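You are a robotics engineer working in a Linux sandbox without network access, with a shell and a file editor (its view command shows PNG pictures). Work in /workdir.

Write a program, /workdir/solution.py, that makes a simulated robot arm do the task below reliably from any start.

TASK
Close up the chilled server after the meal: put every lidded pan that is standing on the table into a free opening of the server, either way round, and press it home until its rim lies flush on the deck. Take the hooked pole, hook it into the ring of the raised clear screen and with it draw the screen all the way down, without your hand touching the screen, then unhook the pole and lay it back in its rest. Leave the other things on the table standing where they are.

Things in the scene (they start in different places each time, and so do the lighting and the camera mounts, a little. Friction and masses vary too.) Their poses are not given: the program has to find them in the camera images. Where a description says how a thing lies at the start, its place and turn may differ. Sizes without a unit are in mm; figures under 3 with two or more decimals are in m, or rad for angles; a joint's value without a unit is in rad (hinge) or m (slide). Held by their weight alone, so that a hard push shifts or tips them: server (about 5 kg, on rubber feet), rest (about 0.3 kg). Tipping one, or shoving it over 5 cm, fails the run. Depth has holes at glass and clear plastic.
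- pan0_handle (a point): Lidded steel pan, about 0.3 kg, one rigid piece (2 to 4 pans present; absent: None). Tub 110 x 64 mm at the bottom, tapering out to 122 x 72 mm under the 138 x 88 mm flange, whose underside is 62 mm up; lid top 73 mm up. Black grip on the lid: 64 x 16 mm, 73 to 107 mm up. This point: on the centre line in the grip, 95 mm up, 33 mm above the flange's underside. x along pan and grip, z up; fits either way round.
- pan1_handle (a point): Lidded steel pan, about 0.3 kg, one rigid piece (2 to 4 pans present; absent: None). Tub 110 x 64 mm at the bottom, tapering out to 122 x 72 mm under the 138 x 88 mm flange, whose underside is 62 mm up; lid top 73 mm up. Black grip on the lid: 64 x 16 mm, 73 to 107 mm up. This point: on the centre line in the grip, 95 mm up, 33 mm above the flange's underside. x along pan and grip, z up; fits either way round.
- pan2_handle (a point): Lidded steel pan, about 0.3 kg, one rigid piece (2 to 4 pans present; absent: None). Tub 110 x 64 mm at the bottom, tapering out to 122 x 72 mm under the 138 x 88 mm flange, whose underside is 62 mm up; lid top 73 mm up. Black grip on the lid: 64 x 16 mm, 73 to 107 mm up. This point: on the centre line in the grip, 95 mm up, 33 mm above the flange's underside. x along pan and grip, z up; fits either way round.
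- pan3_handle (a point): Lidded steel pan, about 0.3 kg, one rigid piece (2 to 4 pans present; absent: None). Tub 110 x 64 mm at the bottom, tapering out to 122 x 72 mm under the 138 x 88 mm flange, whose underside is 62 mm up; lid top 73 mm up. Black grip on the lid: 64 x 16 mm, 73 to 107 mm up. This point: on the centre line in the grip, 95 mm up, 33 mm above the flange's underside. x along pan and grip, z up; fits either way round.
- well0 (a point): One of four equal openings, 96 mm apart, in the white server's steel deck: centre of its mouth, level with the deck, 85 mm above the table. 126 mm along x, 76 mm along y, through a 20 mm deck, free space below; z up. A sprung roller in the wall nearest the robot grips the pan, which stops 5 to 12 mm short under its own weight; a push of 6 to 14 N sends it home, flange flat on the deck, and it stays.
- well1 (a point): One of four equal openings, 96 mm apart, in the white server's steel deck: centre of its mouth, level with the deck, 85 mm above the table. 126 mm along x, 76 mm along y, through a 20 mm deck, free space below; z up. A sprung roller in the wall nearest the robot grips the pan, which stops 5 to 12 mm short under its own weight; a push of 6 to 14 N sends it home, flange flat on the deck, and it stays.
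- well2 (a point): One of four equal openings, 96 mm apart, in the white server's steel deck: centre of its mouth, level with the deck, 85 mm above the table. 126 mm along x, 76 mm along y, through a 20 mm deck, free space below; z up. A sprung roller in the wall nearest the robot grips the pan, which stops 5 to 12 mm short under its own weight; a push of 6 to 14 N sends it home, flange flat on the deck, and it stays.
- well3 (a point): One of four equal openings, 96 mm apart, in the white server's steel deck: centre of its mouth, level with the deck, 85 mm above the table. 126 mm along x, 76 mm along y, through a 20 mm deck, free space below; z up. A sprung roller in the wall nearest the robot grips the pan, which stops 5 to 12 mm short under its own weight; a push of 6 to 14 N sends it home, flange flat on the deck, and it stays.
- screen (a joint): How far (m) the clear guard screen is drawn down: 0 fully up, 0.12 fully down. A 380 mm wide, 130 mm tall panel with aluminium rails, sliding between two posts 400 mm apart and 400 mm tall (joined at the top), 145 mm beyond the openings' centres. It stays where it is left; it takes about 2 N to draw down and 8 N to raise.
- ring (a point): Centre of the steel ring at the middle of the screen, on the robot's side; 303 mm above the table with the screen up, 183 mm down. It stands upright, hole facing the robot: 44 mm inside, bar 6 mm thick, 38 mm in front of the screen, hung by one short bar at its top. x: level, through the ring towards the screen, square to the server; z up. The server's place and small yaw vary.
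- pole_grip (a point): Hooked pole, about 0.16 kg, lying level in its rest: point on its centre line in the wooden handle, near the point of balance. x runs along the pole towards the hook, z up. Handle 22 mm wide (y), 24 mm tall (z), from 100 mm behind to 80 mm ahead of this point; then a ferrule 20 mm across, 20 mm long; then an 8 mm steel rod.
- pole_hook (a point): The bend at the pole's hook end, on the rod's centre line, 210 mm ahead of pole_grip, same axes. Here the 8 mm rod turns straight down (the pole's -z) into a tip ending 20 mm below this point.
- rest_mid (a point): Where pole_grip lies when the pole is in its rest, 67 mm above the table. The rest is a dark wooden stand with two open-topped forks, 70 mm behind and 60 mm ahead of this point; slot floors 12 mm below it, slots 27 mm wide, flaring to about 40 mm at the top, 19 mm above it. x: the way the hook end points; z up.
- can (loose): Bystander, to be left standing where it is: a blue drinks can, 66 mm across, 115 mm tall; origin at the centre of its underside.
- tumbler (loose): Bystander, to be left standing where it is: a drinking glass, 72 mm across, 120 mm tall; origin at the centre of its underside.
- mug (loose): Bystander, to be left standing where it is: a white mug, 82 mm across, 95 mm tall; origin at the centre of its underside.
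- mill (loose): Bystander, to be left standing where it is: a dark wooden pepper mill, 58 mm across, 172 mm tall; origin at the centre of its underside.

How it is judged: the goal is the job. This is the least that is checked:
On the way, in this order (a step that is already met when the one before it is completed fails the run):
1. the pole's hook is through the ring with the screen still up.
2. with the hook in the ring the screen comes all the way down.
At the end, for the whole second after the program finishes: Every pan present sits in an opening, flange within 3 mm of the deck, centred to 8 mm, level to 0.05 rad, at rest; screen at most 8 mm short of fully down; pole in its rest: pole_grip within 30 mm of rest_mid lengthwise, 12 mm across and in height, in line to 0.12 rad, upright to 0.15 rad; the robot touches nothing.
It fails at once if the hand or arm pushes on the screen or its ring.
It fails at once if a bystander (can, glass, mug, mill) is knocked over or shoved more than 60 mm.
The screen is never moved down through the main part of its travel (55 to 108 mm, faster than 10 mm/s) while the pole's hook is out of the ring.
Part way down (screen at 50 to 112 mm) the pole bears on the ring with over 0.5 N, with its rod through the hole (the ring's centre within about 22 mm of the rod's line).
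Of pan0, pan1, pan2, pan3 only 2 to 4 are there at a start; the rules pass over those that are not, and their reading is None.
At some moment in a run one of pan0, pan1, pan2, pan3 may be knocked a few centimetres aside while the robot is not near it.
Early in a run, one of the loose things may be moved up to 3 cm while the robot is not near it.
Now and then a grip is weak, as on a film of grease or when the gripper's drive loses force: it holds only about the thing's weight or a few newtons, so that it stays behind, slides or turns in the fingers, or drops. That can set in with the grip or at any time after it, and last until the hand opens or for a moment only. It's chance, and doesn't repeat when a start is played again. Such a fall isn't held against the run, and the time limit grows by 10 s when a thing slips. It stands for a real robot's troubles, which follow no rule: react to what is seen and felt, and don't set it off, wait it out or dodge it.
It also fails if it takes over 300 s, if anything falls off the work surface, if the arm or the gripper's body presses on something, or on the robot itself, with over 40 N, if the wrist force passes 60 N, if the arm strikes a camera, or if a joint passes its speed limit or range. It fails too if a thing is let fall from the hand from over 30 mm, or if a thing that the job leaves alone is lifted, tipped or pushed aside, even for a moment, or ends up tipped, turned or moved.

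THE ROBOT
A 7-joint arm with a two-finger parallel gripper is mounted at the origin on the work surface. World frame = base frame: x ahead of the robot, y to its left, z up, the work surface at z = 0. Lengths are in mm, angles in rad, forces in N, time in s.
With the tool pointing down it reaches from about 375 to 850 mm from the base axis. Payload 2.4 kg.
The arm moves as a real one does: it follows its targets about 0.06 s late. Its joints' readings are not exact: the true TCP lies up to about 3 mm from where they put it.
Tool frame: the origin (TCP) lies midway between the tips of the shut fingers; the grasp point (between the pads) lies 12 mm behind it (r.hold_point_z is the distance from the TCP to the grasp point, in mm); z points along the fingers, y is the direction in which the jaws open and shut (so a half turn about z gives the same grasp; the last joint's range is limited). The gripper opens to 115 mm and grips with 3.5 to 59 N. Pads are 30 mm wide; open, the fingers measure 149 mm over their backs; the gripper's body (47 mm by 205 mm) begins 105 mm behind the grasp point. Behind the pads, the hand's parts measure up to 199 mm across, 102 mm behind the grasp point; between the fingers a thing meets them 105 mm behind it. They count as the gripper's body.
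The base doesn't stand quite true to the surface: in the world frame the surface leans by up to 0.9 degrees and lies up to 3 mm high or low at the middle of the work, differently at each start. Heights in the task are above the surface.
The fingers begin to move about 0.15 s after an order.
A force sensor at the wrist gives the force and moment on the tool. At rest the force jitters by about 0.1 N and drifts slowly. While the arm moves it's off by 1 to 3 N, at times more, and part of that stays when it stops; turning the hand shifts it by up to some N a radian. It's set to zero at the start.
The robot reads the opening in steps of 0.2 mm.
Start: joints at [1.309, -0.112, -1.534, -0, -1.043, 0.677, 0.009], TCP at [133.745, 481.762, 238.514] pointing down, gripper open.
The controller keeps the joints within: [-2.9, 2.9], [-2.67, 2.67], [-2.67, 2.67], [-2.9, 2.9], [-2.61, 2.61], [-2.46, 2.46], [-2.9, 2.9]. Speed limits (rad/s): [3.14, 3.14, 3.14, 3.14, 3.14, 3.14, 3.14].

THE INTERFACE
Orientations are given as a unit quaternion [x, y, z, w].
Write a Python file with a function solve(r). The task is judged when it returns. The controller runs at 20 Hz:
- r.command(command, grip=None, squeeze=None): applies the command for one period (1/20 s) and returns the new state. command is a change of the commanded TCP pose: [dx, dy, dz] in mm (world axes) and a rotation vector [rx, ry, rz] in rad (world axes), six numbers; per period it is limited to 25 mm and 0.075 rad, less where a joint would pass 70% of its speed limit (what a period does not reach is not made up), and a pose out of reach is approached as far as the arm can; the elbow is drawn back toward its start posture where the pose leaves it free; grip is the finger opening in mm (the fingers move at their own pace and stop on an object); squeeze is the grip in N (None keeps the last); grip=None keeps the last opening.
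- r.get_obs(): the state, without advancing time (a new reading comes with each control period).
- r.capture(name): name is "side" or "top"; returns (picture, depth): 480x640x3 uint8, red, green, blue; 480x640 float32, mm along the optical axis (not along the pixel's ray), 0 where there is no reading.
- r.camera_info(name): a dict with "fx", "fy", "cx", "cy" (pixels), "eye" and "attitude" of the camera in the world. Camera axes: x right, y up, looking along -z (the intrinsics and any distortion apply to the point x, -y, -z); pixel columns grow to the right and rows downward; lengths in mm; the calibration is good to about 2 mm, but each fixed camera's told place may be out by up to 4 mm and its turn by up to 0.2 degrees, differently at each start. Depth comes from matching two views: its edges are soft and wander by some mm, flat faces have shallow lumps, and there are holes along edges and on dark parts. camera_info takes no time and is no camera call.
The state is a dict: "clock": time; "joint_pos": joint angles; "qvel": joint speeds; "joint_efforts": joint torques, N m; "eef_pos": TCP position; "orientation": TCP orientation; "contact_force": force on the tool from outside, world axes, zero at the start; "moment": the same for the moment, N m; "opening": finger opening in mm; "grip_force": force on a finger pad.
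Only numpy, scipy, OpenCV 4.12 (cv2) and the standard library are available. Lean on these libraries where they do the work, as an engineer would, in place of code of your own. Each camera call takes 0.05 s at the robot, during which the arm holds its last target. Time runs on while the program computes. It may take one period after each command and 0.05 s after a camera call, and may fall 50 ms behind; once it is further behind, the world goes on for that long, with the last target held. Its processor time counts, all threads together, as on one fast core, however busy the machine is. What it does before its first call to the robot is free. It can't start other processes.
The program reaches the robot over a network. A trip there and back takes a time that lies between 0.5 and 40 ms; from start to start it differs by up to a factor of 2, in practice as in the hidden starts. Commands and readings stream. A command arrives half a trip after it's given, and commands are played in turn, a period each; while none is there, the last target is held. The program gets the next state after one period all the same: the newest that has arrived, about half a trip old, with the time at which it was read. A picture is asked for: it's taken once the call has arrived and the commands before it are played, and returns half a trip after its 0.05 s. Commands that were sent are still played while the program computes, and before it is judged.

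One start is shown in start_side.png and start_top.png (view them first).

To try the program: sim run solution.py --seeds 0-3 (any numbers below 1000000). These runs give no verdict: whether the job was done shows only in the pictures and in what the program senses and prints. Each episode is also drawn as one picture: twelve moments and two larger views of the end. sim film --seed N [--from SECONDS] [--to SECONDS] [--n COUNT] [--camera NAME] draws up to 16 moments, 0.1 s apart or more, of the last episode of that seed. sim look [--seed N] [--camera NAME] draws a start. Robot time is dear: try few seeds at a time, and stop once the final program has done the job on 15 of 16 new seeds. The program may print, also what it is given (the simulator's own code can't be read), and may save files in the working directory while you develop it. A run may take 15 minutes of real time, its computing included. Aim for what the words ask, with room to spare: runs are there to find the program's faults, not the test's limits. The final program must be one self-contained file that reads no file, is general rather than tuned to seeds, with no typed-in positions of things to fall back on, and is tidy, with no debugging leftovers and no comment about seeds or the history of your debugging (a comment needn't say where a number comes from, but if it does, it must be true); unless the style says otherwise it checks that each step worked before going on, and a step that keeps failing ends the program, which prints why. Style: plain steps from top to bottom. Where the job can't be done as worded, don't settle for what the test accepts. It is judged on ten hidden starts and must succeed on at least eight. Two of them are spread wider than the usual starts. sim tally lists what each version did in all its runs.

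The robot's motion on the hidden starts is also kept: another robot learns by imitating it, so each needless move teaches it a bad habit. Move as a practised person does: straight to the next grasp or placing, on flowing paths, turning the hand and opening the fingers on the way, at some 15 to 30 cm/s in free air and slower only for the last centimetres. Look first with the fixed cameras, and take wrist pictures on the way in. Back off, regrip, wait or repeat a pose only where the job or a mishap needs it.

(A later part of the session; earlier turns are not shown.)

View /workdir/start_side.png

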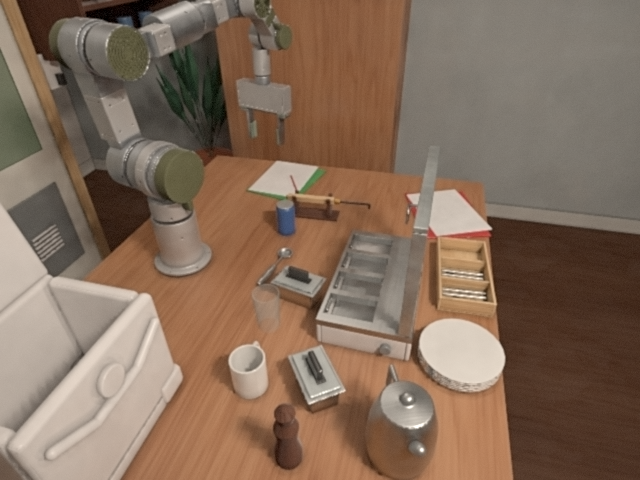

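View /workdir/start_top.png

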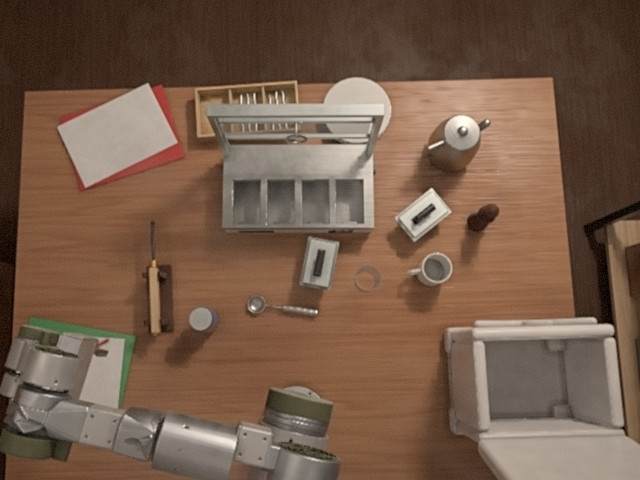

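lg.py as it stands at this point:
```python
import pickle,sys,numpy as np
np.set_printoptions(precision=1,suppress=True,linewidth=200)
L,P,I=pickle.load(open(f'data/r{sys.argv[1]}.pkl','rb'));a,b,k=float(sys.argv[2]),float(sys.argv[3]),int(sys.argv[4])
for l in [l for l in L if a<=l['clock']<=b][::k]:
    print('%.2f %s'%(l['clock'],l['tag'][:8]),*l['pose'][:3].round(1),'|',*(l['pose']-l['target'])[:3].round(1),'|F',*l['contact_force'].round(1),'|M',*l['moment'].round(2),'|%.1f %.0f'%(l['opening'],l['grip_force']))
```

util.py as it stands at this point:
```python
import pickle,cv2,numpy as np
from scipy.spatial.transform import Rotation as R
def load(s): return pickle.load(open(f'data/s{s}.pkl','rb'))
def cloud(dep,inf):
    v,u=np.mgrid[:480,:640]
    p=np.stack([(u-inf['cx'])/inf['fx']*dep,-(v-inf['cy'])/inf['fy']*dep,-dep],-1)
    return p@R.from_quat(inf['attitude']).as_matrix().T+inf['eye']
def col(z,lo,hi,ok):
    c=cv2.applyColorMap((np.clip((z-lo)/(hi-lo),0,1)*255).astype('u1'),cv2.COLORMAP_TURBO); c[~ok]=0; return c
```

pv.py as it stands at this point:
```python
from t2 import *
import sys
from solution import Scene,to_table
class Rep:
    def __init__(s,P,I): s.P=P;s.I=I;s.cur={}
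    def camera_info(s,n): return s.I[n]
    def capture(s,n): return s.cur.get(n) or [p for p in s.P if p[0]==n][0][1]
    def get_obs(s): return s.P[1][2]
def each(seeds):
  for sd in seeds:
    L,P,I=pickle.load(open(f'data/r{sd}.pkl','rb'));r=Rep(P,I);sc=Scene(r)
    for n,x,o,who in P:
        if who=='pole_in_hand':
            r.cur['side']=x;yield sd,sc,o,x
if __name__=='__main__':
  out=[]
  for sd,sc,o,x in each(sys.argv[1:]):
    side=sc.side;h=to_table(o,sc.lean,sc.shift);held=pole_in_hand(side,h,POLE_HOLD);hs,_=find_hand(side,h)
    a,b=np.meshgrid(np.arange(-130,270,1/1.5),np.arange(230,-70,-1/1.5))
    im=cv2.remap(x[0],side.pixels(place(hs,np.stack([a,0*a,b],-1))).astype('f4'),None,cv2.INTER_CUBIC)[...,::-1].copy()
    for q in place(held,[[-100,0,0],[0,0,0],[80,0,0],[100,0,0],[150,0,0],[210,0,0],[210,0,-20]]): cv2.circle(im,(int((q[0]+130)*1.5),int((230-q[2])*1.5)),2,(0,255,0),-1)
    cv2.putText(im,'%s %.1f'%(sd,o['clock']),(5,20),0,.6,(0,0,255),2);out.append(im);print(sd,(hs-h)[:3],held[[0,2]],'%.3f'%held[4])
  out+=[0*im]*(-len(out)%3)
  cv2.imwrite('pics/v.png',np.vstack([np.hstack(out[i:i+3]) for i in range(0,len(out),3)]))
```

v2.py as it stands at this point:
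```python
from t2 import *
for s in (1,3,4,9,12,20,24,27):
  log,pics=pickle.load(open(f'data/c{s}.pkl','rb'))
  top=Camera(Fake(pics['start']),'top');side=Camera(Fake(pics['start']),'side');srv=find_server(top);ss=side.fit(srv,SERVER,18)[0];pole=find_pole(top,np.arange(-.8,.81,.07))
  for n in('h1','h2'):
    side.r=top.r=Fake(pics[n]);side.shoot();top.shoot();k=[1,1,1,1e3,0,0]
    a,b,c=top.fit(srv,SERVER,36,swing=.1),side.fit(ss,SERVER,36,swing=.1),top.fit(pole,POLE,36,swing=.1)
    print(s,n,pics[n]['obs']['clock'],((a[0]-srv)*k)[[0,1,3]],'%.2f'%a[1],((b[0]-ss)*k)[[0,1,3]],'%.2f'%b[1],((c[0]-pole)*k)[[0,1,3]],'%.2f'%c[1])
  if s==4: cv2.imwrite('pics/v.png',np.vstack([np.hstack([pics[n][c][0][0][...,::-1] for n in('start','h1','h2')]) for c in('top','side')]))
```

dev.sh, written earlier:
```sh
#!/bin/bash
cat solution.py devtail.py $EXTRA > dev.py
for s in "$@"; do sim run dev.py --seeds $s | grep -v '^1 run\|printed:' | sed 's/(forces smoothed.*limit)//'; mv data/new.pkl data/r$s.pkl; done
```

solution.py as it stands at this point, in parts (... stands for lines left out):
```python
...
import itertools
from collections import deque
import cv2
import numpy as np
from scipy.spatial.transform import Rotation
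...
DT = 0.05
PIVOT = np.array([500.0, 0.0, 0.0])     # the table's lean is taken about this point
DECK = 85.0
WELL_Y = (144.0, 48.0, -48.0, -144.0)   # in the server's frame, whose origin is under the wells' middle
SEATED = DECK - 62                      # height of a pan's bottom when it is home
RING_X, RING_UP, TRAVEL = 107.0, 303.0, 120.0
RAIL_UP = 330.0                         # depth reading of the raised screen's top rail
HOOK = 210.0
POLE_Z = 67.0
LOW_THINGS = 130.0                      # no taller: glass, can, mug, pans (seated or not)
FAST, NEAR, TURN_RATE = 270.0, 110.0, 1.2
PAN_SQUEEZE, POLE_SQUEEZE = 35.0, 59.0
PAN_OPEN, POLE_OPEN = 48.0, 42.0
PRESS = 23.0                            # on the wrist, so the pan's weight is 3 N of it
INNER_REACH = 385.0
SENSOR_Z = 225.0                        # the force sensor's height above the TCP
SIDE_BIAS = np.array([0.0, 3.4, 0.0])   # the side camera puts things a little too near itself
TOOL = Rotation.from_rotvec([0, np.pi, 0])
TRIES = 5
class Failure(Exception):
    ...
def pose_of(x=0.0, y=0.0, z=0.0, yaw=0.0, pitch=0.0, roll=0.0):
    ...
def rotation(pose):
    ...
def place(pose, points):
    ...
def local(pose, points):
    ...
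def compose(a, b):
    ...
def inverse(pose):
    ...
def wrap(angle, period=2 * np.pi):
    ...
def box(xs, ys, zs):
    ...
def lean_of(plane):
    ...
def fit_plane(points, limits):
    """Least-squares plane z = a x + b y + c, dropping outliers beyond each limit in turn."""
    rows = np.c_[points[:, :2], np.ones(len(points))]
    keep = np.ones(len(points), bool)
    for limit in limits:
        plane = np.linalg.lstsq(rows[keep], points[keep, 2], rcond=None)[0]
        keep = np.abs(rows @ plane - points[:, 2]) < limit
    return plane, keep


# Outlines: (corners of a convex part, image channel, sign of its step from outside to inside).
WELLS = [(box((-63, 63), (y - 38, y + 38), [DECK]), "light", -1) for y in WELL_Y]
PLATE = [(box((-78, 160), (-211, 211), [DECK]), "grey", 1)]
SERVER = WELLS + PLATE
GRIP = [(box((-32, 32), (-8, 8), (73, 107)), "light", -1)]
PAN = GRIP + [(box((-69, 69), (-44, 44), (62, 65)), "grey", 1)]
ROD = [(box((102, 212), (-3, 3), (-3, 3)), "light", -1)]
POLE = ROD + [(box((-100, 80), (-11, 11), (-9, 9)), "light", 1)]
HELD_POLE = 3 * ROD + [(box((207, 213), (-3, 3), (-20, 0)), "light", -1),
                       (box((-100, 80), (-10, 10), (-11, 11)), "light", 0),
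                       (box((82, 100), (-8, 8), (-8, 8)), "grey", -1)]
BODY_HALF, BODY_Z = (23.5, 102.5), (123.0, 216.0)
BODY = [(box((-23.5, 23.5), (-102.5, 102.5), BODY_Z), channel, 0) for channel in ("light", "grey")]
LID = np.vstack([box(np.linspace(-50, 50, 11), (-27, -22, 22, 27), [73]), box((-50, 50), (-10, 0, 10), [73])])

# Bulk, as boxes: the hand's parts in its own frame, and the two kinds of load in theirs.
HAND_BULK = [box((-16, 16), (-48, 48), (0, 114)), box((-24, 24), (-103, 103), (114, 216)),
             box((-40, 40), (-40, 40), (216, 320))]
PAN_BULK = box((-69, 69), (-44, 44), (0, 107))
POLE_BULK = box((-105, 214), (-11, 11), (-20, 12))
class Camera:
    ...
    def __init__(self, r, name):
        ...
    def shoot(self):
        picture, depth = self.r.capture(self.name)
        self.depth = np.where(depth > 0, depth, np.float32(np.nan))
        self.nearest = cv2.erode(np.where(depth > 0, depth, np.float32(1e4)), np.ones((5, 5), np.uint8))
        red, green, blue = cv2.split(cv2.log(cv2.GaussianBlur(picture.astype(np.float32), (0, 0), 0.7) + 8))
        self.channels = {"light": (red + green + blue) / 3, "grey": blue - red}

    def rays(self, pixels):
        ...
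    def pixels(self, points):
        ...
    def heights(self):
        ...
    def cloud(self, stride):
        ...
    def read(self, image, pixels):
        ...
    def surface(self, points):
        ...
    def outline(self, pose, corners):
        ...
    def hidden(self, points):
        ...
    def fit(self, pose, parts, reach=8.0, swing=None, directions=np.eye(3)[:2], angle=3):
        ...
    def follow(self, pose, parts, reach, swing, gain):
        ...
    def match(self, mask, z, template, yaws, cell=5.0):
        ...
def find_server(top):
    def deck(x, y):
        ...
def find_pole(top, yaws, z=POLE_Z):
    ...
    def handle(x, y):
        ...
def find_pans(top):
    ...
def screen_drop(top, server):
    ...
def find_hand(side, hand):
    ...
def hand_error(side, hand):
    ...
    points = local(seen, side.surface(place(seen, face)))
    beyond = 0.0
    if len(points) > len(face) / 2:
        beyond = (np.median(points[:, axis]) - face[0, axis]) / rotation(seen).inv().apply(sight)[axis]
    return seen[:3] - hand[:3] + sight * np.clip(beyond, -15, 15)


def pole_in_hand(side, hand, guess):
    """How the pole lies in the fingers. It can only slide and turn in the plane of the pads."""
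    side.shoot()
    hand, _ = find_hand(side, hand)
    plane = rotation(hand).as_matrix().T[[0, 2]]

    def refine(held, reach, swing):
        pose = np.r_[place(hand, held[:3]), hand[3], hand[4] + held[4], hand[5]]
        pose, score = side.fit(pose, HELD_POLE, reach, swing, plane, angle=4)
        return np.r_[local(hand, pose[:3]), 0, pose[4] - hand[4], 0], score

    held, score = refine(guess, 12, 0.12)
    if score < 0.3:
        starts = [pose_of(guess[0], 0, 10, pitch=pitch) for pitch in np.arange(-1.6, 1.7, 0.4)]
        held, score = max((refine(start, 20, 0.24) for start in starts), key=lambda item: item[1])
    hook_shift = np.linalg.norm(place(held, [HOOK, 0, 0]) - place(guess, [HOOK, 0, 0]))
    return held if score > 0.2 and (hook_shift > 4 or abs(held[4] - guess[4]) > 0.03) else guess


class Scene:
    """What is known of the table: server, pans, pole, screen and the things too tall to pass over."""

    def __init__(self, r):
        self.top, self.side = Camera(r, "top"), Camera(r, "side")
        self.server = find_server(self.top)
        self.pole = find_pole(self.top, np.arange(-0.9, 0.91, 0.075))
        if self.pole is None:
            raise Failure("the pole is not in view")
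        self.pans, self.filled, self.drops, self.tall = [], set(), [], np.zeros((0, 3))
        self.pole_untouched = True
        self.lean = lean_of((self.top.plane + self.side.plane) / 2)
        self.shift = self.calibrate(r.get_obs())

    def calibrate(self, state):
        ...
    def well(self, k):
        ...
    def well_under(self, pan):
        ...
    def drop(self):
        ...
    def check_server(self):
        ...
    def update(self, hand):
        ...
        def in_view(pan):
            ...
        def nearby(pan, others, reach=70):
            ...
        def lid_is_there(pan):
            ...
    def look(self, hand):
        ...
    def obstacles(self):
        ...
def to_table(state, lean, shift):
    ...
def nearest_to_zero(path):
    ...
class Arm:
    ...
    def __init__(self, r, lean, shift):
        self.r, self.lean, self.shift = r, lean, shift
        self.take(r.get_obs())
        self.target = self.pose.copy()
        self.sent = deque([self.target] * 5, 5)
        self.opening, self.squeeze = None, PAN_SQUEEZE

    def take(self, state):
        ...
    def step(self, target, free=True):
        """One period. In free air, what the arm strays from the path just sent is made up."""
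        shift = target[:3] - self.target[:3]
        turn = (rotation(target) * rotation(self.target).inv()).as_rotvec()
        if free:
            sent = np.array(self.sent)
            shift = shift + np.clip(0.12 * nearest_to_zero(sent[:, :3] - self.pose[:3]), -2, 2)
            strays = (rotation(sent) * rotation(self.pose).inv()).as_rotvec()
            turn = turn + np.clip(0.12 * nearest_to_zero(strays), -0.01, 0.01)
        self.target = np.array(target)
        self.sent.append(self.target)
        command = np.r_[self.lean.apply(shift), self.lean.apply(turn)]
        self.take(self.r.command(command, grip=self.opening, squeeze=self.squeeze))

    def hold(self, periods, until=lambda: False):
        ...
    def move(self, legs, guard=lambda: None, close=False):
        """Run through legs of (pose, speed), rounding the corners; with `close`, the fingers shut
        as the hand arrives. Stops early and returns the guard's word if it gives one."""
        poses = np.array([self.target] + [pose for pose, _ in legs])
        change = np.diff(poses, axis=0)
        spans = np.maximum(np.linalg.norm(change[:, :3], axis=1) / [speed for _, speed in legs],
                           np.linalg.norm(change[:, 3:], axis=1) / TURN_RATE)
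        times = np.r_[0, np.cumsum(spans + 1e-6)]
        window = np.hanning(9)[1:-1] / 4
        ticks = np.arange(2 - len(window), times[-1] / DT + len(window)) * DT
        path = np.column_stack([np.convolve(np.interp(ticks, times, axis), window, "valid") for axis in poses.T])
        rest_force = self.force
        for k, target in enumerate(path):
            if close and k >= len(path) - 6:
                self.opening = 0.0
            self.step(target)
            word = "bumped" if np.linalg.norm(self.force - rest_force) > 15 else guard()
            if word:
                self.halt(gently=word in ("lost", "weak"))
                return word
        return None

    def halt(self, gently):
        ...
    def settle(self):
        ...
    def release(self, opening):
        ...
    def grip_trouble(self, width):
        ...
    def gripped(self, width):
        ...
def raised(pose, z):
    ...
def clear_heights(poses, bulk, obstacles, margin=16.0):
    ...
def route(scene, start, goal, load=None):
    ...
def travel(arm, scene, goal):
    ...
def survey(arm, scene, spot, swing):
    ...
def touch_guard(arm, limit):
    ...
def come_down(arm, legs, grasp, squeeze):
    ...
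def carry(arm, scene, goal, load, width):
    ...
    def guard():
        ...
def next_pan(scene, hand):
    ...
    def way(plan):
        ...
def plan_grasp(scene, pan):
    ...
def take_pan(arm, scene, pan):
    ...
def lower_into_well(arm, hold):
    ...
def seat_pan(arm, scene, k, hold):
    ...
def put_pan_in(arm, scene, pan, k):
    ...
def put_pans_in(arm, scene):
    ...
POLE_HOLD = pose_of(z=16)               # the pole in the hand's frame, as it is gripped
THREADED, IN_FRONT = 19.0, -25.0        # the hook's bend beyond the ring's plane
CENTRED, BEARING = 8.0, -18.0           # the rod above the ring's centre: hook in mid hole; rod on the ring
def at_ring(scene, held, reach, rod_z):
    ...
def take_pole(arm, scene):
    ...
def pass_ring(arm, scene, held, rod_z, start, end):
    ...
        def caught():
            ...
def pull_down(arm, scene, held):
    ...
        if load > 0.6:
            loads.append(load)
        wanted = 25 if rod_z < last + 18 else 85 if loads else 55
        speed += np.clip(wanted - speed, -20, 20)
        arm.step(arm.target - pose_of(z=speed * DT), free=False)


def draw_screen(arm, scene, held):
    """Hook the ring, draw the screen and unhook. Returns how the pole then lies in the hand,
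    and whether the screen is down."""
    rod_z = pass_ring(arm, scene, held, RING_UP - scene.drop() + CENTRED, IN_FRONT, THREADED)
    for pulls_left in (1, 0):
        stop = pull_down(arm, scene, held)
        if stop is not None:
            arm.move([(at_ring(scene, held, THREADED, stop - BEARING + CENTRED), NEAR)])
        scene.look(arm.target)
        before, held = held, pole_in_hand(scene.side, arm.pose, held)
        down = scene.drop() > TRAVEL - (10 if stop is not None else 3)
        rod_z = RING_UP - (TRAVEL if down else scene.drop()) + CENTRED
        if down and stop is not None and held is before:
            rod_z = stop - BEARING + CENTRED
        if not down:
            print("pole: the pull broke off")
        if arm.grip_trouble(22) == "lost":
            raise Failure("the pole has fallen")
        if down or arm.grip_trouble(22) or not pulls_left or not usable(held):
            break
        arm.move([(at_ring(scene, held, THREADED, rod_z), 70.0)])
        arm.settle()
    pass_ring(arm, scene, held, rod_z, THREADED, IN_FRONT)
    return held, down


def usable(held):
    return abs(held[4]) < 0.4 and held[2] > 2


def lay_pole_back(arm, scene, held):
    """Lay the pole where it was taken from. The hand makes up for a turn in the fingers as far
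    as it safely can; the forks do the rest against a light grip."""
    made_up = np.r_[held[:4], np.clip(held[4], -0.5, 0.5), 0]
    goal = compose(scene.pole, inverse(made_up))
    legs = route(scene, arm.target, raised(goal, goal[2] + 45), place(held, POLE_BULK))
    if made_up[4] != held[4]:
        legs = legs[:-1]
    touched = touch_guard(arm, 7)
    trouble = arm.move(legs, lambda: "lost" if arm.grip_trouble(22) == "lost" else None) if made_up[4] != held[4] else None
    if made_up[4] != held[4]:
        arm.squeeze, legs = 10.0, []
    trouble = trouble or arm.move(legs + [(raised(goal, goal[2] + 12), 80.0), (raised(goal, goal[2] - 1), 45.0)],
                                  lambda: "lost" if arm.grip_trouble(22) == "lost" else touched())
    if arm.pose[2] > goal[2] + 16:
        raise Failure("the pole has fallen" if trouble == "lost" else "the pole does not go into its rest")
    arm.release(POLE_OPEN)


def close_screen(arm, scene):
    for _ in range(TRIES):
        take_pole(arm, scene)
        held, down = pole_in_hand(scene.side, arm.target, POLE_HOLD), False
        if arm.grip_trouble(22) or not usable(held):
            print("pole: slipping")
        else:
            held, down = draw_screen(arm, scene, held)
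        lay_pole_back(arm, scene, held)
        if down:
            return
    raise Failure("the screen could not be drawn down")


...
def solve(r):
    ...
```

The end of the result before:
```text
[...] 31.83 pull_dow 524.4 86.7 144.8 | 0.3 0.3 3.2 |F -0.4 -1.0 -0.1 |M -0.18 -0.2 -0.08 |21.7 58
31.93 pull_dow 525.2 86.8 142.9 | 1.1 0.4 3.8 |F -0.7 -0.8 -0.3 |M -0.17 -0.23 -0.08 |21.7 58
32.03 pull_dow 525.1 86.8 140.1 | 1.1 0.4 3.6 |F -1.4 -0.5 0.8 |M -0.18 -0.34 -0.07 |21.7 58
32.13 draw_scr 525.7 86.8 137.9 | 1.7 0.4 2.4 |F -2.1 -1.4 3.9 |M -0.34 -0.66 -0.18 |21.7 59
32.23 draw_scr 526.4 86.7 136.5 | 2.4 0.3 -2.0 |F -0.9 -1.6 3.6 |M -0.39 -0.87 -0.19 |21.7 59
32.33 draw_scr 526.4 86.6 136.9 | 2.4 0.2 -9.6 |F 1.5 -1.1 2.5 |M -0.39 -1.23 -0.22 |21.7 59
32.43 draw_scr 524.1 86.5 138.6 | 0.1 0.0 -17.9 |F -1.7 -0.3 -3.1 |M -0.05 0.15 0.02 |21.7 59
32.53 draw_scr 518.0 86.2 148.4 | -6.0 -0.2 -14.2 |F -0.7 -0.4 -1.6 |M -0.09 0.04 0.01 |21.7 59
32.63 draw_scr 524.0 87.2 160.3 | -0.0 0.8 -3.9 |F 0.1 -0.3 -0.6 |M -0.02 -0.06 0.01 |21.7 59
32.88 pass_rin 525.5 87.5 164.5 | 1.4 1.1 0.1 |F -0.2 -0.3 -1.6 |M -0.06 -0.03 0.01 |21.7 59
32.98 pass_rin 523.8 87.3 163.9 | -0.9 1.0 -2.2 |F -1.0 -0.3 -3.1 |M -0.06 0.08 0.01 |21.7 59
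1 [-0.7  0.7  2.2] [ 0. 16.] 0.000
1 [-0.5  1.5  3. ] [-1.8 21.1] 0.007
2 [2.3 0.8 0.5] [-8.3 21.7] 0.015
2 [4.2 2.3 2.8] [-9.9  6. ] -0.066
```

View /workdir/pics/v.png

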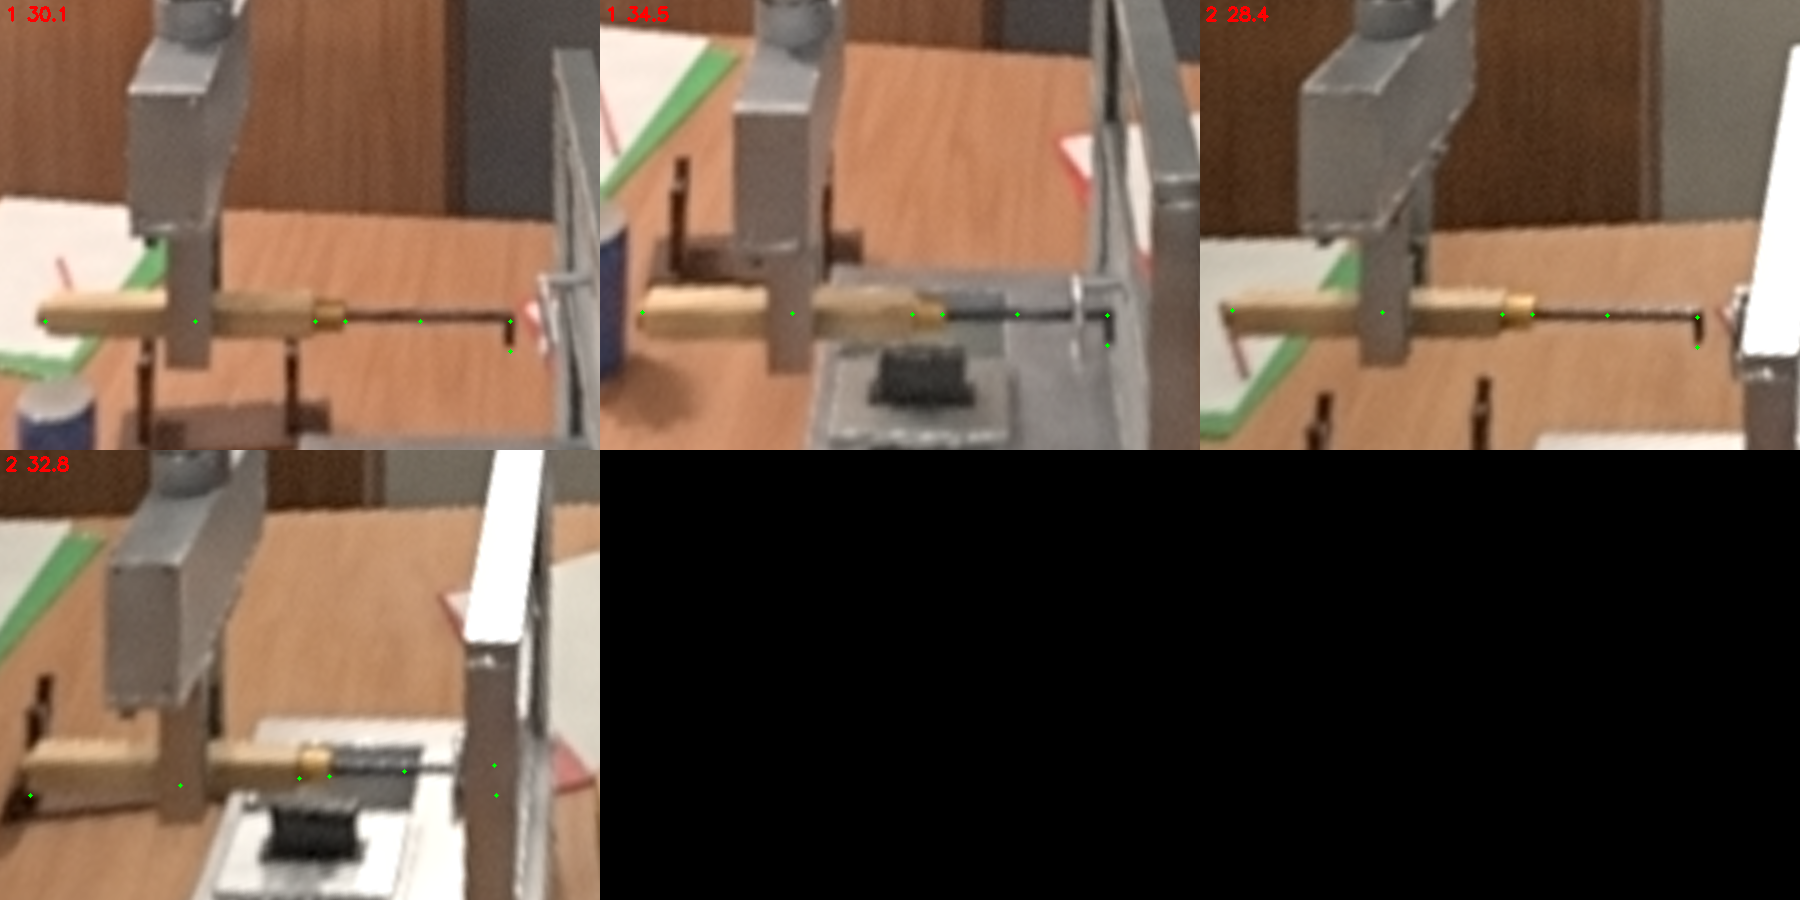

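```bash
cd /workdir; python3 lg.py 2 0 1.3 1; python3 - <<'E'
from util import *
log,pics=pickle.load(open('data/c4.pkl','rb'))
print([pics['start']['obs'][k] for k in('clock','eef_pos','joint_pos')])
for l in log[:12]: print(l['clock'],l['eef_pos'].round(1),(l['eef_pos']-l['cp']).round(1))
for s in range(12):print(load(s)['obs']['eef_pos'].round(1),end='')
def Y(im):
    r,g,b=cv2.split(cv2.log(cv2.GaussianBlur(im.astype('f4'),(0,0),.7)+8));return np.clip((2*g-r-b)*500+60,0,255).astype('u1')
a=[];b=[]
for s in(1,2):
    L,P,I=pickle.load(open(f'data/r{s}.pkl','rb'))
    a+=[Y(x[0])[130:290,240:480] for n,x,o,w in P if w=='pole_in_hand']
b=[Y(load(s)['top'][0][0])[180:340,70:310] for s in(2,3,7,11)]
cv2.imwrite('pics/v.png',cv2.resize(np.vstack([np.hstack(a),np.hstack(b)]),None,fx=2,fy=2))
E
```

View /workdir/pics/v.png

```text
0.44 travel 133.3 475.2 222.4 | -0.4 0.3 0.0 |F 0.0 -0.6 -1.0 |M -0.04 0.02 0.0 |115.4 0
0.49 travel 133.3 475.1 222.3 | -1.9 1.8 0.0 |F 0.1 -0.4 -0.5 |M -0.02 0.01 -0.0 |115.4 0
0.54 travel 133.4 475.4 222.7 | -5.4 5.6 0.5 |F -0.8 0.5 -0.4 |M 0.07 0.09 -0.01 |115.4 0
0.59 travel 133.6 475.7 223.1 | -11.3 11.7 1.2 |F -1.9 0.9 -0.8 |M 0.07 0.19 -0.0 |114.4 0
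0.64 travel 135.6 474.6 223.8 | -17.4 18.5 2.3 |F -1.7 2.1 -0.3 |M 0.14 0.11 -0.01 |110.3 0
0.69 travel 141.1 471.7 225.3 | -21.2 24.8 4.3 |F -0.6 1.6 -0.1 |M 0.09 0.08 0.0 |104.8 0
0.74 travel 148.7 465.7 226.7 | -23.2 28.2 6.2 |F -0.6 0.5 -0.1 |M 0.03 0.05 0.0 |98.8 0
0.79 travel 157.5 456.9 227.2 | -23.9 29.0 7.2 |F -0.2 -0.5 0.6 |M -0.03 -0.01 -0.0 |92.7 0
0.84 travel 167.1 446.8 226.6 | -23.8 28.5 7.2 |F 0.4 -0.2 -0.2 |M -0.05 -0.01 -0.0 |86.6 0
0.89 travel 176.7 436.6 225.7 | -23.6 27.9 6.9 |F 0.7 -0.9 0.3 |M -0.04 -0.01 -0.01 |80.5 0
0.94 travel 186.0 426.6 224.6 | -23.6 27.7 6.5 |F -0.6 -0.1 0.0 |M -0.03 0.01 0.0 |74.2 0
0.99 travel 195.2 416.7 223.3 | -23.6 27.7 6.0 |F 0.2 0.3 0.3 |M -0.03 0.01 0.0 |68.1 0
1.04 travel 204.4 406.8 222.1 | -23.6 27.6 5.7 |F -0.4 -0.2 0.2 |M -0.03 0.0 0.0 |61.8 0
1.09 travel 213.5 396.9 220.9 | -23.5 27.7 5.4 |F 0.3 -0.4 -0.1 |M -0.03 0.0 -0.0 |55.5 0
1.14 travel 222.5 386.9 219.7 | -23.3 27.9 5.2 |F -0.4 -0.7 0.4 |M -0.03 -0.01 0.0 |50.8 0
1.19 travel 231.4 376.8 218.5 | -23.1 28.1 5.1 |F -0.8 -0.9 0.1 |M -0.03 0.01 0.0 |49.0 0
1.24 travel 240.2 366.7 217.2 | -22.9 28.3 5.1 |F -0.1 0.0 -0.3 |M -0.03 0.0 -0.0 |48.3 0
1.29 travel 248.9 356.4 215.9 | -22.6 28.5 5.1 |F 0.5 -1.2 -0.2 |M -0.03 -0.0 0.01 |48.0 0
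[0.3, array([132.09241961, 475.8005026 , 229.6789443 ]), array([ 1.30887985e+00, -1.06366171e-01, -1.54464623e+00,  2.61384845e-05,
       -1.04549898e+00,  6.76821079e-01,  8.79969987e-03])]
0.425 [132.  475.6 229.4] [-0.8  0.2 -0.5]
0.475 [132.1 475.7 229.5] [-2.4  2.  -0.1]
0.525 [132.4 476.  230.1] [-4.9  5.2  1.1]
0.575 [134.8 475.  231.2] [-6.3  8.2  2.9]
0.625 [138.9 473.2 232.5] [-7.  11.4  5.1]
0.675 [143.5 469.5 233.2] [-8.1 13.6  7. ]
0.725 [149.2 464.  233.1] [-9.  14.8  8.2]
0.775 [155.9 457.5 232.6] [-9.6 15.9  9.1]
0.825 [163.1 450.3 231.7] [-10.4  17.    9.8]
0.875 [170.9 442.3 230.4] [-11.4  18.   10.1]
0.925 [179.3 433.5 228.8] [-12.2  18.9  10.4]
0.975 [188.4 424.2 227.1] [-13.   19.7  10.6]
[132.7 480.3 235.4][132.6 480.2 235.4][132.1 476.1 230. ][132.3 476.1 230. ][132.2 476.1 230. ][132.2 476.1 230. ][132.1 476.  230. ][133.4 480.1 235.4][132.2 476.1 230. ][132.1 476.  230. ][132.2 476.1 230. ][133.3 480.  235.4]
```

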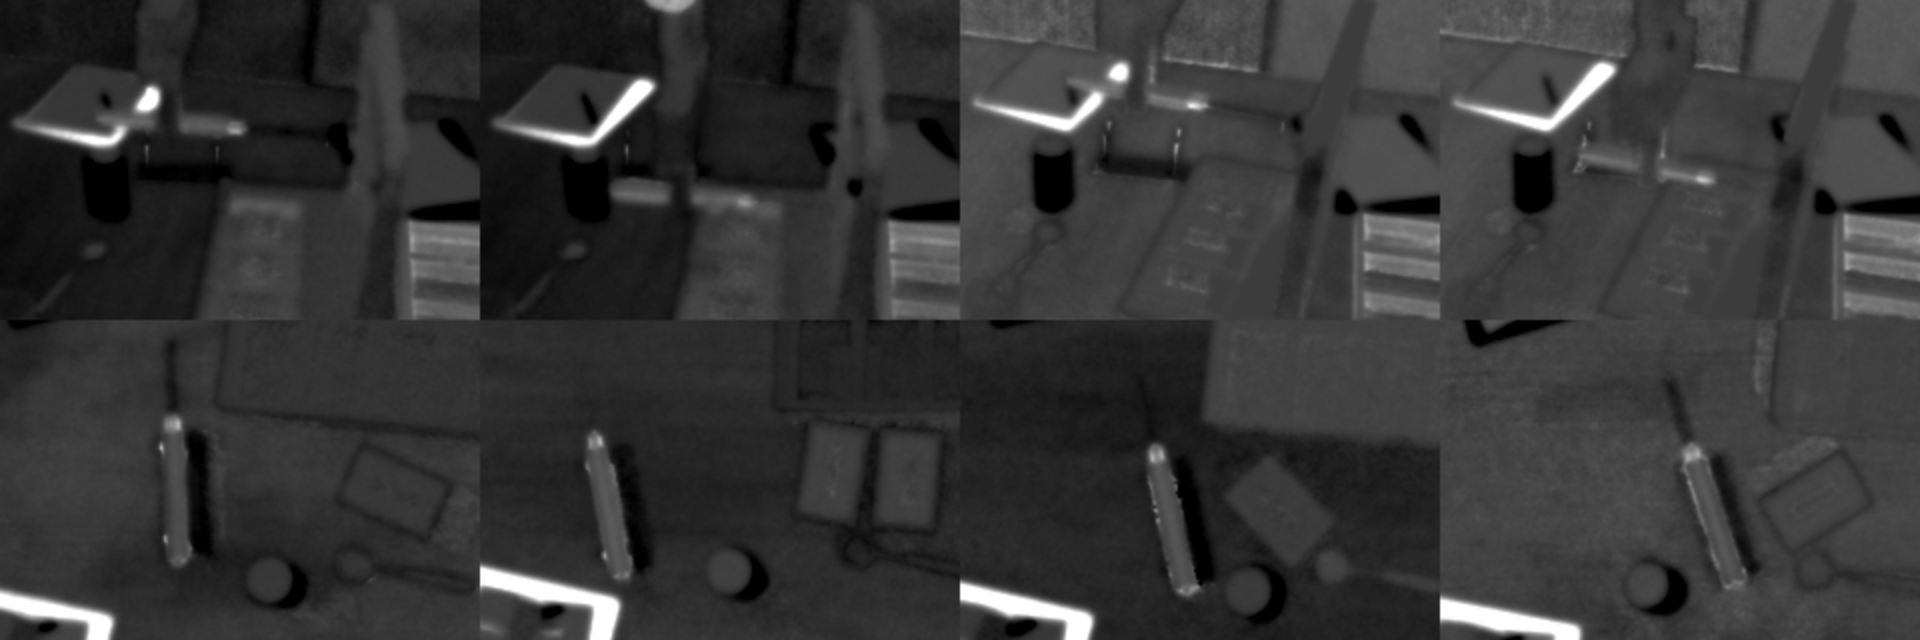

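```bash
cd /workdir; python3 - <<'E'
s=open('solution.py').read()
def rep(a,b):
    global s
    assert s.count(a)==1,a
    s=s.replace(a,b)
rep('"grey": blue - red}','"grey": blue - red, "yellow": 2 * (2 * green - red - blue)}')
a=s.index('ROD = [');b=s.index('BODY_HALF,')
s=s[:a]+'''HANDLE = np.vstack([box((-100, 80), (-10, 10), (-10, 10)), box([100], (-8, 8), (-8, 8))])
POLE = [(box((102, 213), (-3, 3), (-3, 3)), "light", -1), (HANDLE, "light", 1)]
HELD_POLE = [POLE[0], POLE[0], (box((207, 213), (-3, 3), (-20, 0)), "light", -1),
             (HANDLE, "light", 0), (HANDLE, "grey", 0), (HANDLE, "yellow", 1)]
'''+s[b:]
rep("window = np.hanning(9)[1:-1] / 4","window = np.hanning(12)[1:-1] / 5.5")
rep("k >= len(path) - 6","k >= len(path) - 8")
rep('''            shift = shift + np.clip(0.12 * nearest_to_zero(sent[:, :3] - self.pose[:3]), -2, 2)
''','''            self.periods += 1
            gain = max(1.6 / (self.periods + 12), 0.012)
            shift = shift + gain * np.clip(nearest_to_zero(sent[:, :3] - self.pose[:3]), -12, 12)
''')
rep("np.clip(0.12 * nearest_to_zero(strays), -0.01, 0.01)","gain * np.clip(nearest_to_zero(strays), -0.05, 0.05)")
rep("self.opening, self.squeeze = None, PAN_SQUEEZE","self.opening, self.squeeze, self.periods = None, PAN_SQUEEZE, 0")
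rep('''"""One period. In free air, what the arm strays from the path just sent is made up."""''','''"""One period. In free air, the arm's offset from the path just sent is learnt and made up."""''')
a=s.index('    held, score = refine(guess, 12');b=s.index('class Scene')
s=s[:a]+'''    held, score = refine(guess, 12, 0.08)
    if score < 0.28:
        starts = [pose_of(guess[0], 0, 10, pitch=pitch) for pitch in np.arange(-1.6, 1.7, 0.4)]
        held, score = max([(held, score)] + [refine(start, 20, 0.24) for start in starts], key=lambda item: item[1])
    return held if score > max(0.18, refine(guess, 1, 0)[1] + 0.03) else guess


'''+s[b:]
open('solution.py','w').write(s)
E
cat > v2.py <<'E'
from pv import *
A=[]
for s in range(36):
    d=load(s);r=Fake(d);r.get_obs=lambda:d['obs'];sc=Scene(r);p,e=sc.side.fit(sc.pole,HELD_POLE,12,.03,rotation(sc.pole).as_matrix().T[[0,2]],4);A.append([*local(sc.pole,p[:3])[[0,2]],p[4]*210,e*100,100*sc.top.fit(sc.pole,POLE,1)[1]])
print(np.array(A).T,np.median(A,0),np.std(A,0))
E
python3 v2.py; python3 pv.py 1 2
```

```text
[[-1.5 -0.9 -3.1 -2.7 -4.9 -4.3 -1.7 -2.5 -2.4 -6.2 -5.4 -0.3 -5.5 -4.3 -3.4 -0.5 -2.1 -3.7 -3.4 -2.2 -4.2 -5.1 -6.8 -4.3 -4.9 -1.  -5.8  0.  -1.7 -2.1 -1.3 -2.1 -3.1 -3.8  1.5 -2.3]
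 [ 1.5  0.3 -0.6  3.  -0.5  0.   0.3  1.2  0.5 -2.4 -1.4  3.4 -1.5  2.4  1.2 -1.1 -0.5  1.1  0.9  0.9  6.6  2.4  1.4  3.1  0.3  3.   1.9  3.7  0.   4.2  0.9  3.   0.  -2.4  0.   1.3]
 [ 2.4  0.9  1.3  2.4  0.9  2.7  2.4  2.6  1.8  1.   1.   7.   2.4  3.8  4.2  7.1  2.3  1.5  3.8  4.8  4.3  3.2  2.6  8.6  2.4  3.8  1.3  2.8  3.9  2.6  3.8  3.8  2.5  0.2  6.1  1.3]
 [47.2 41.9 48.2 43.7 40.  46.5 45.3 34.  38.3 36.7 33.7 34.8 33.5 42.5 41.  32.5 35.7 49.9 41.4 25.5 41.5 40.4 38.6 36.2 43.6 41.1 41.4 43.8 34.1 36.5 39.6 42.4 36.5 34.3 32.9 45.6]
 [77.8 79.9 64.  74.7 82.1 69.  82.6 75.  83.1 72.1 74.5 77.6 75.3 59.2 69.7 64.5 84.1 72.5 77.  65.9 78.  67.2 67.8 64.9 65.7 72.9 79.8 83.3 65.9 65.8 72.1 76.7 63.4 76.5 63.3 71.4]] [-2.9  0.9  2.6 40.2 72.7] [1.9 1.9 1.9 5.2 6.7]
1 [-0.7  0.7  2.2] [-1.8 20.9] 0.012
1 [-0.5  1.5  3. ] [-2.1 21.8] 0.010
2 [2.3 0.8 0.5] [-9.2 21.8] 0.013
2 [4.2 2.3 2.8] [-10.1   5.9] -0.062
```

```bash
cd /workdir; cat > v2.py <<'E'
from pv import *
from util import col
out=[]
for sd,sc,o,x in each([1,2]):
    side=sc.side;side.shoot();h=to_table(o,sc.lean,sc.shift);hs,_=find_hand(side,h)
    for held in (pose_of(-9,0,21,0,.012),pose_of(-10,0,6,0,-.062)):
        print(sd,[round(float(side.fit(compose(hs,held),[p],1,0)[1]),2) for p in HELD_POLE],side.fit(compose(hs,held),HELD_POLE,1,0)[1])
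    a,b=np.meshgrid(np.arange(-130,270,1/1.2),np.arange(130,-70,-1/1.2));P=place(hs,np.stack([a,0*a,b],-1).reshape(-1,3)).reshape(*a.shape,3);px=side.pixels(P)
    d=side.read(side.depth,px)-(P-side.eye)@side.axes[:,2]
    out.append(np.vstack([cv2.remap(x[0],px.astype('f4'),None,2)[...,::-1],col(np.nan_to_num(d),-100,200,np.isfinite(d))]))
cv2.imwrite('pics/v.png',np.hstack(out))
E
python3 v2.py
```

View /workdir/pics/v.png

```text
1 [0.71, 0.71, 0.0, 0.37, 0.21, 0.09] 0.33613905
1 [0.5, 0.5, 0.0, 0.25, 0.15, 0.07] 0.23375349
1 [0.62, 0.62, 0.0, 0.42, 0.28, 0.19] 0.36278543
1 [0.35, 0.35, 0.0, 0.37, 0.19, 0.09] 0.24412227
2 [0.83, 0.83, 0.0, 0.51, 0.32, 0.05] 0.4431246
2 [0.38, 0.38, 0.0, 0.32, 0.19, 0.06] 0.25742638
2 [0.47, 0.47, 0.0, 0.36, 0.3, 0.16] 0.31212333
2 [0.63, 0.63, 0.0, 0.57, 0.28, 0.06] 0.37215987
```

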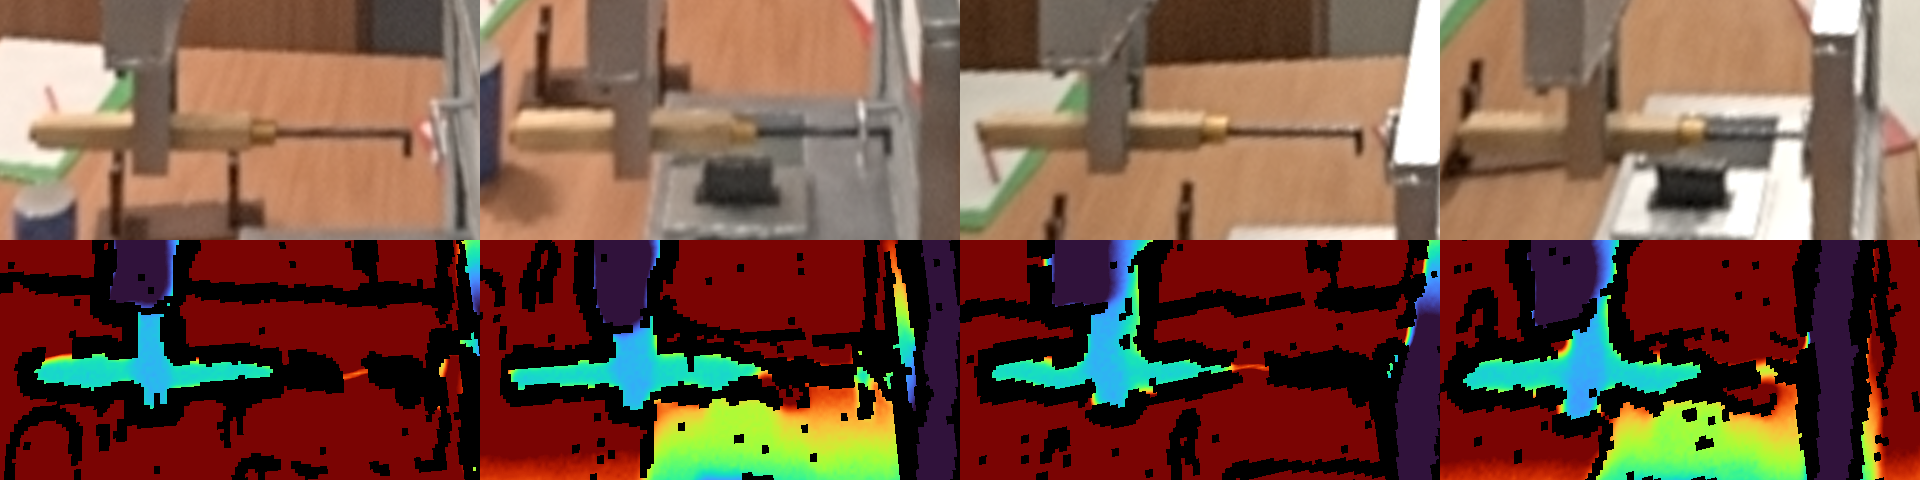

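```bash
cd /workdir; python3 - <<'E'
s=open('solution.py').read()
def rep(a,b):
    global s
    assert s.count(a)==1,a
    s=s.replace(a,b)
a=s.index('def pole_in_hand');b=s.index('class Scene')
s=s[:a]+'''def pole_in_hand(side, hand, guess):
    """How the pole lies in the fingers: it can only slide and turn in the plane of the pads.
    Depth gives the line of the handle, and the edges in the picture refine it."""
    side.shoot()
    hand, _ = find_hand(side, hand)
    spots = box(np.arange(-110, 111, 3), [0], np.arange(-100, 101, 3))
    spots = spots[(np.hypot(spots[:, 0], spots[:, 2] - 10) < 105) & ((np.abs(spots[:, 0]) > 33) | (spots[:, 2] < -28))]
    points = place(hand, spots)
    on_handle = np.abs(side.read(side.depth, side.pixels(points)) - (points - side.eye) @ side.axes[:, 2]) < 30
    starts = [guess]
    if on_handle.sum() > 60:
        dx, dz, x, z = cv2.fitLine(spots[on_handle][:, ::2].astype(np.float32), cv2.DIST_L1, 0, 0.01, 0.01).ravel()
        along = (guess[0] - x) * dx + (guess[2] - z) * dz
        pitch = wrap(np.arctan2(-dz, dx), np.pi)
        pitches = [pitch] if abs(pitch) < 1 else [pitch, pitch - np.sign(pitch) * np.pi]
        starts = [pose_of(x + along * dx, 0, z + along * dz, pitch=pitch) for pitch in pitches]

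    def refine(start):
        pose = np.r_[place(hand, start[:3]), hand[3], hand[4] + start[4], hand[5]]
        directions = rotation(pose).as_matrix().T[[0, 2]] * [[3], [1]]
        pose, score = side.fit(pose, HELD_POLE, 4.5, 0.07, directions, angle=4)
        return np.r_[local(hand, pose[:3]), 0, pose[4] - hand[4], 0], score

    held, score = max(map(refine, starts), key=lambda item: item[1])
    ends = [[-100, 0, 0], [HOOK, 0, 0]]
    return held if score > 0.15 and np.abs(place(held, ends) - place(guess, ends)).max() > 4 else guess


'''+s[b:]
a=s.index('def draw_screen');b=s.index('def close_screen')
s=s[:a]+'''def draw_screen(arm, scene, held):
    """Hook the ring, draw the screen and unhook. Returns how the pole then lies in the hand,
    and whether the screen is down."""
    pass_ring(arm, scene, held, RING_UP - scene.drop() + CENTRED, IN_FRONT, THREADED)
    for pulls_left in (1, 0):
        stop = pull_down(arm, scene, held)
        arm.halt(gently=False)
        scene.look(arm.target)
        down = scene.drop() > TRAVEL - (3 if stop is None else 9)
        if down and stop is not None:
            rod_z = stop - BEARING + CENTRED
            break
        print("pole: the pull broke off")
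        if arm.grip_trouble(22) == "lost":
            raise Failure("the pole has fallen")
        held, rod_z = pole_in_hand(scene.side, arm.pose, held), RING_UP - scene.drop() + CENTRED
        if down or arm.grip_trouble(22) or not pulls_left or not usable(held):
            break
        arm.move([(at_ring(scene, held, THREADED, rod_z), 70.0)])
        arm.settle()
    pass_ring(arm, scene, held, rod_z, THREADED, IN_FRONT)
    return held, down


def usable(held):
    return abs(held[4]) < 0.4 and held[2] > 2


def lay_pole_back(arm, scene, held):
    """Lay the pole where it was taken from. The hand makes up for a turn in the fingers as far
    as it safely can; the forks do the rest against a light grip."""
    for _ in range(TRIES):
        pitch = np.clip(held[4], -0.5, 0.5)
        goal = compose(scene.pole, inverse(np.r_[held[:4], pitch, 0]))
        legs = route(scene, arm.target, raised(goal, goal[2] + 45), place(held, POLE_BULK))
        if pitch != held[4]:
            arm.move(legs[:-1])
            arm.squeeze, legs = 10.0, []
        touched = touch_guard(arm, 7)
        arm.move(legs + [(raised(goal, goal[2] + 12), 100.0), (raised(goal, goal[2] - 1), 50.0)],
                 lambda: "lost" if arm.grip_trouble(22) == "lost" else touched())
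        if np.linalg.norm((arm.pose - goal)[:3]) < 14:
            arm.release(POLE_OPEN)
            return
        if arm.grip_trouble(22) == "lost":
            raise Failure("the pole has fallen")
        print("pole: it did not go into its rest")
        arm.squeeze = POLE_SQUEEZE
        arm.move([(raised(arm.target, arm.target[2] + 40), NEAR)])
        held = pole_in_hand(scene.side, arm.target, held)
    raise Failure("the pole does not go into its rest")


'''+s[b:]
open('solution.py','w').write(s)
E
python3 pv.py 1 2; ./dev.sh 3 4 7 11
```

```text
1 [-0.7  0.7  2.2] [-1.1 20.6] 0.010
1 [-0.5  1.5  3. ] [-27.6  -7.7] 0.617
2 [2.3 0.8 0.5] [-9.1 21.7] 0.014
2 [4.2 2.3 2.8] [ 0. 16.] 0.000
seed 3: ran (38.88 s, 0.53 s of it while the program computed)
  peaks : {'wrist_N': 26.76, 'joint_speed': 0.22}
    7.7 lower_into_well ('home', array([1.4, 1.7, 2.5]))
    14.4 lower_into_well ('home', array([-1. ,  0.1,  0.2]))
    21.3 lower_into_well ('home', array([-1.7,  0.2,  3.7]))
    27.4 pole_in_hand [-4.5  19.78  0.01]
    31.4 pull_down (np.float64(-5.2), 'drop before 0.0')
    37.5 done: 3 pans home, screen down, pole in its rest
    37.5 weak onsets []
seed 3 drawn, picture: /workdir/pics/film_50_3.png
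seed 4: ran (46.96 s, 0.83 s of it while the program computed)
  peaks : {'wrist_N': 29.55, 'joint_speed': 0.29}
    6.1 SERVER MOVED [-7.48 16.52  0.   -0.01  0.    0.  ]
    8.2 lower_into_well ('home', array([1.1, 1.3, 2.4]))
    15.9 lower_into_well ('home', array([ 0.9,  1.1, -2. ]))
    23.3 lower_into_well ('home', array([-1.6,  0.8, -3. ]))
    30.8 lower_into_well ('home', array([-2.3,  1.4, -3.7]))
    36.1 pole_in_hand [-4.5  18.28  0.  ]
    39.7 pull_down (np.float64(-4.3), 'drop before 21.3')
    45.6 done: 4 pans home, screen down, pole in its rest
    45.6 weak onsets []
seed 4 drawn, picture: /workdir/pics/film_51_4.png
seed 7: ran (48.57 s, 0.77 s of it while the program computed)
  peaks : {'wrist_N': 29.35, 'joint_speed': 0.3}
    7.6 lower_into_well ('home', array([-1. ,  0.2, -1.7]))
    16.3 lower_into_well ('home', array([-1.4,  0.2, -4.1]))
    24.4 lower_into_well ('home', array([-2.3,  0.2, -3.4]))
    32.7 lower_into_well ('home', array([-2.5, -0. , -4.2]))
    37.7 pole_in_hand [-5.16 16.56  0.02]
    41.5 pull_down (np.float64(-4.6), 'drop before 6.7')
    47.2 done: 4 pans home, screen down, pole in its rest
    47.2 weak onsets [(36.2, 'carry')]
seed 7 drawn, picture: /workdir/pics/film_52_7.png
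seed 11: ran (33.16 s, 0.34 s of it while the program computed)
  peaks : {'wrist_N': 22.86, 'joint_speed': 0.45}
    8.6 lower_into_well ('home', array([-0.1,  0.7, -0.7]))
    16.6 lower_into_well ('home', array([-1.2,  1. , -2.9]))
    22.2 pole_in_hand [ 0.11 22.31  0.01]
    26.1 pull_down (np.float64(-0.9), 'drop before 0.0')
    31.8 done: 2 pans home, screen down, pole in its rest
    31.8 weak onsets []
seed 11 drawn, picture: /workdir/pics/film_53_11.png
```

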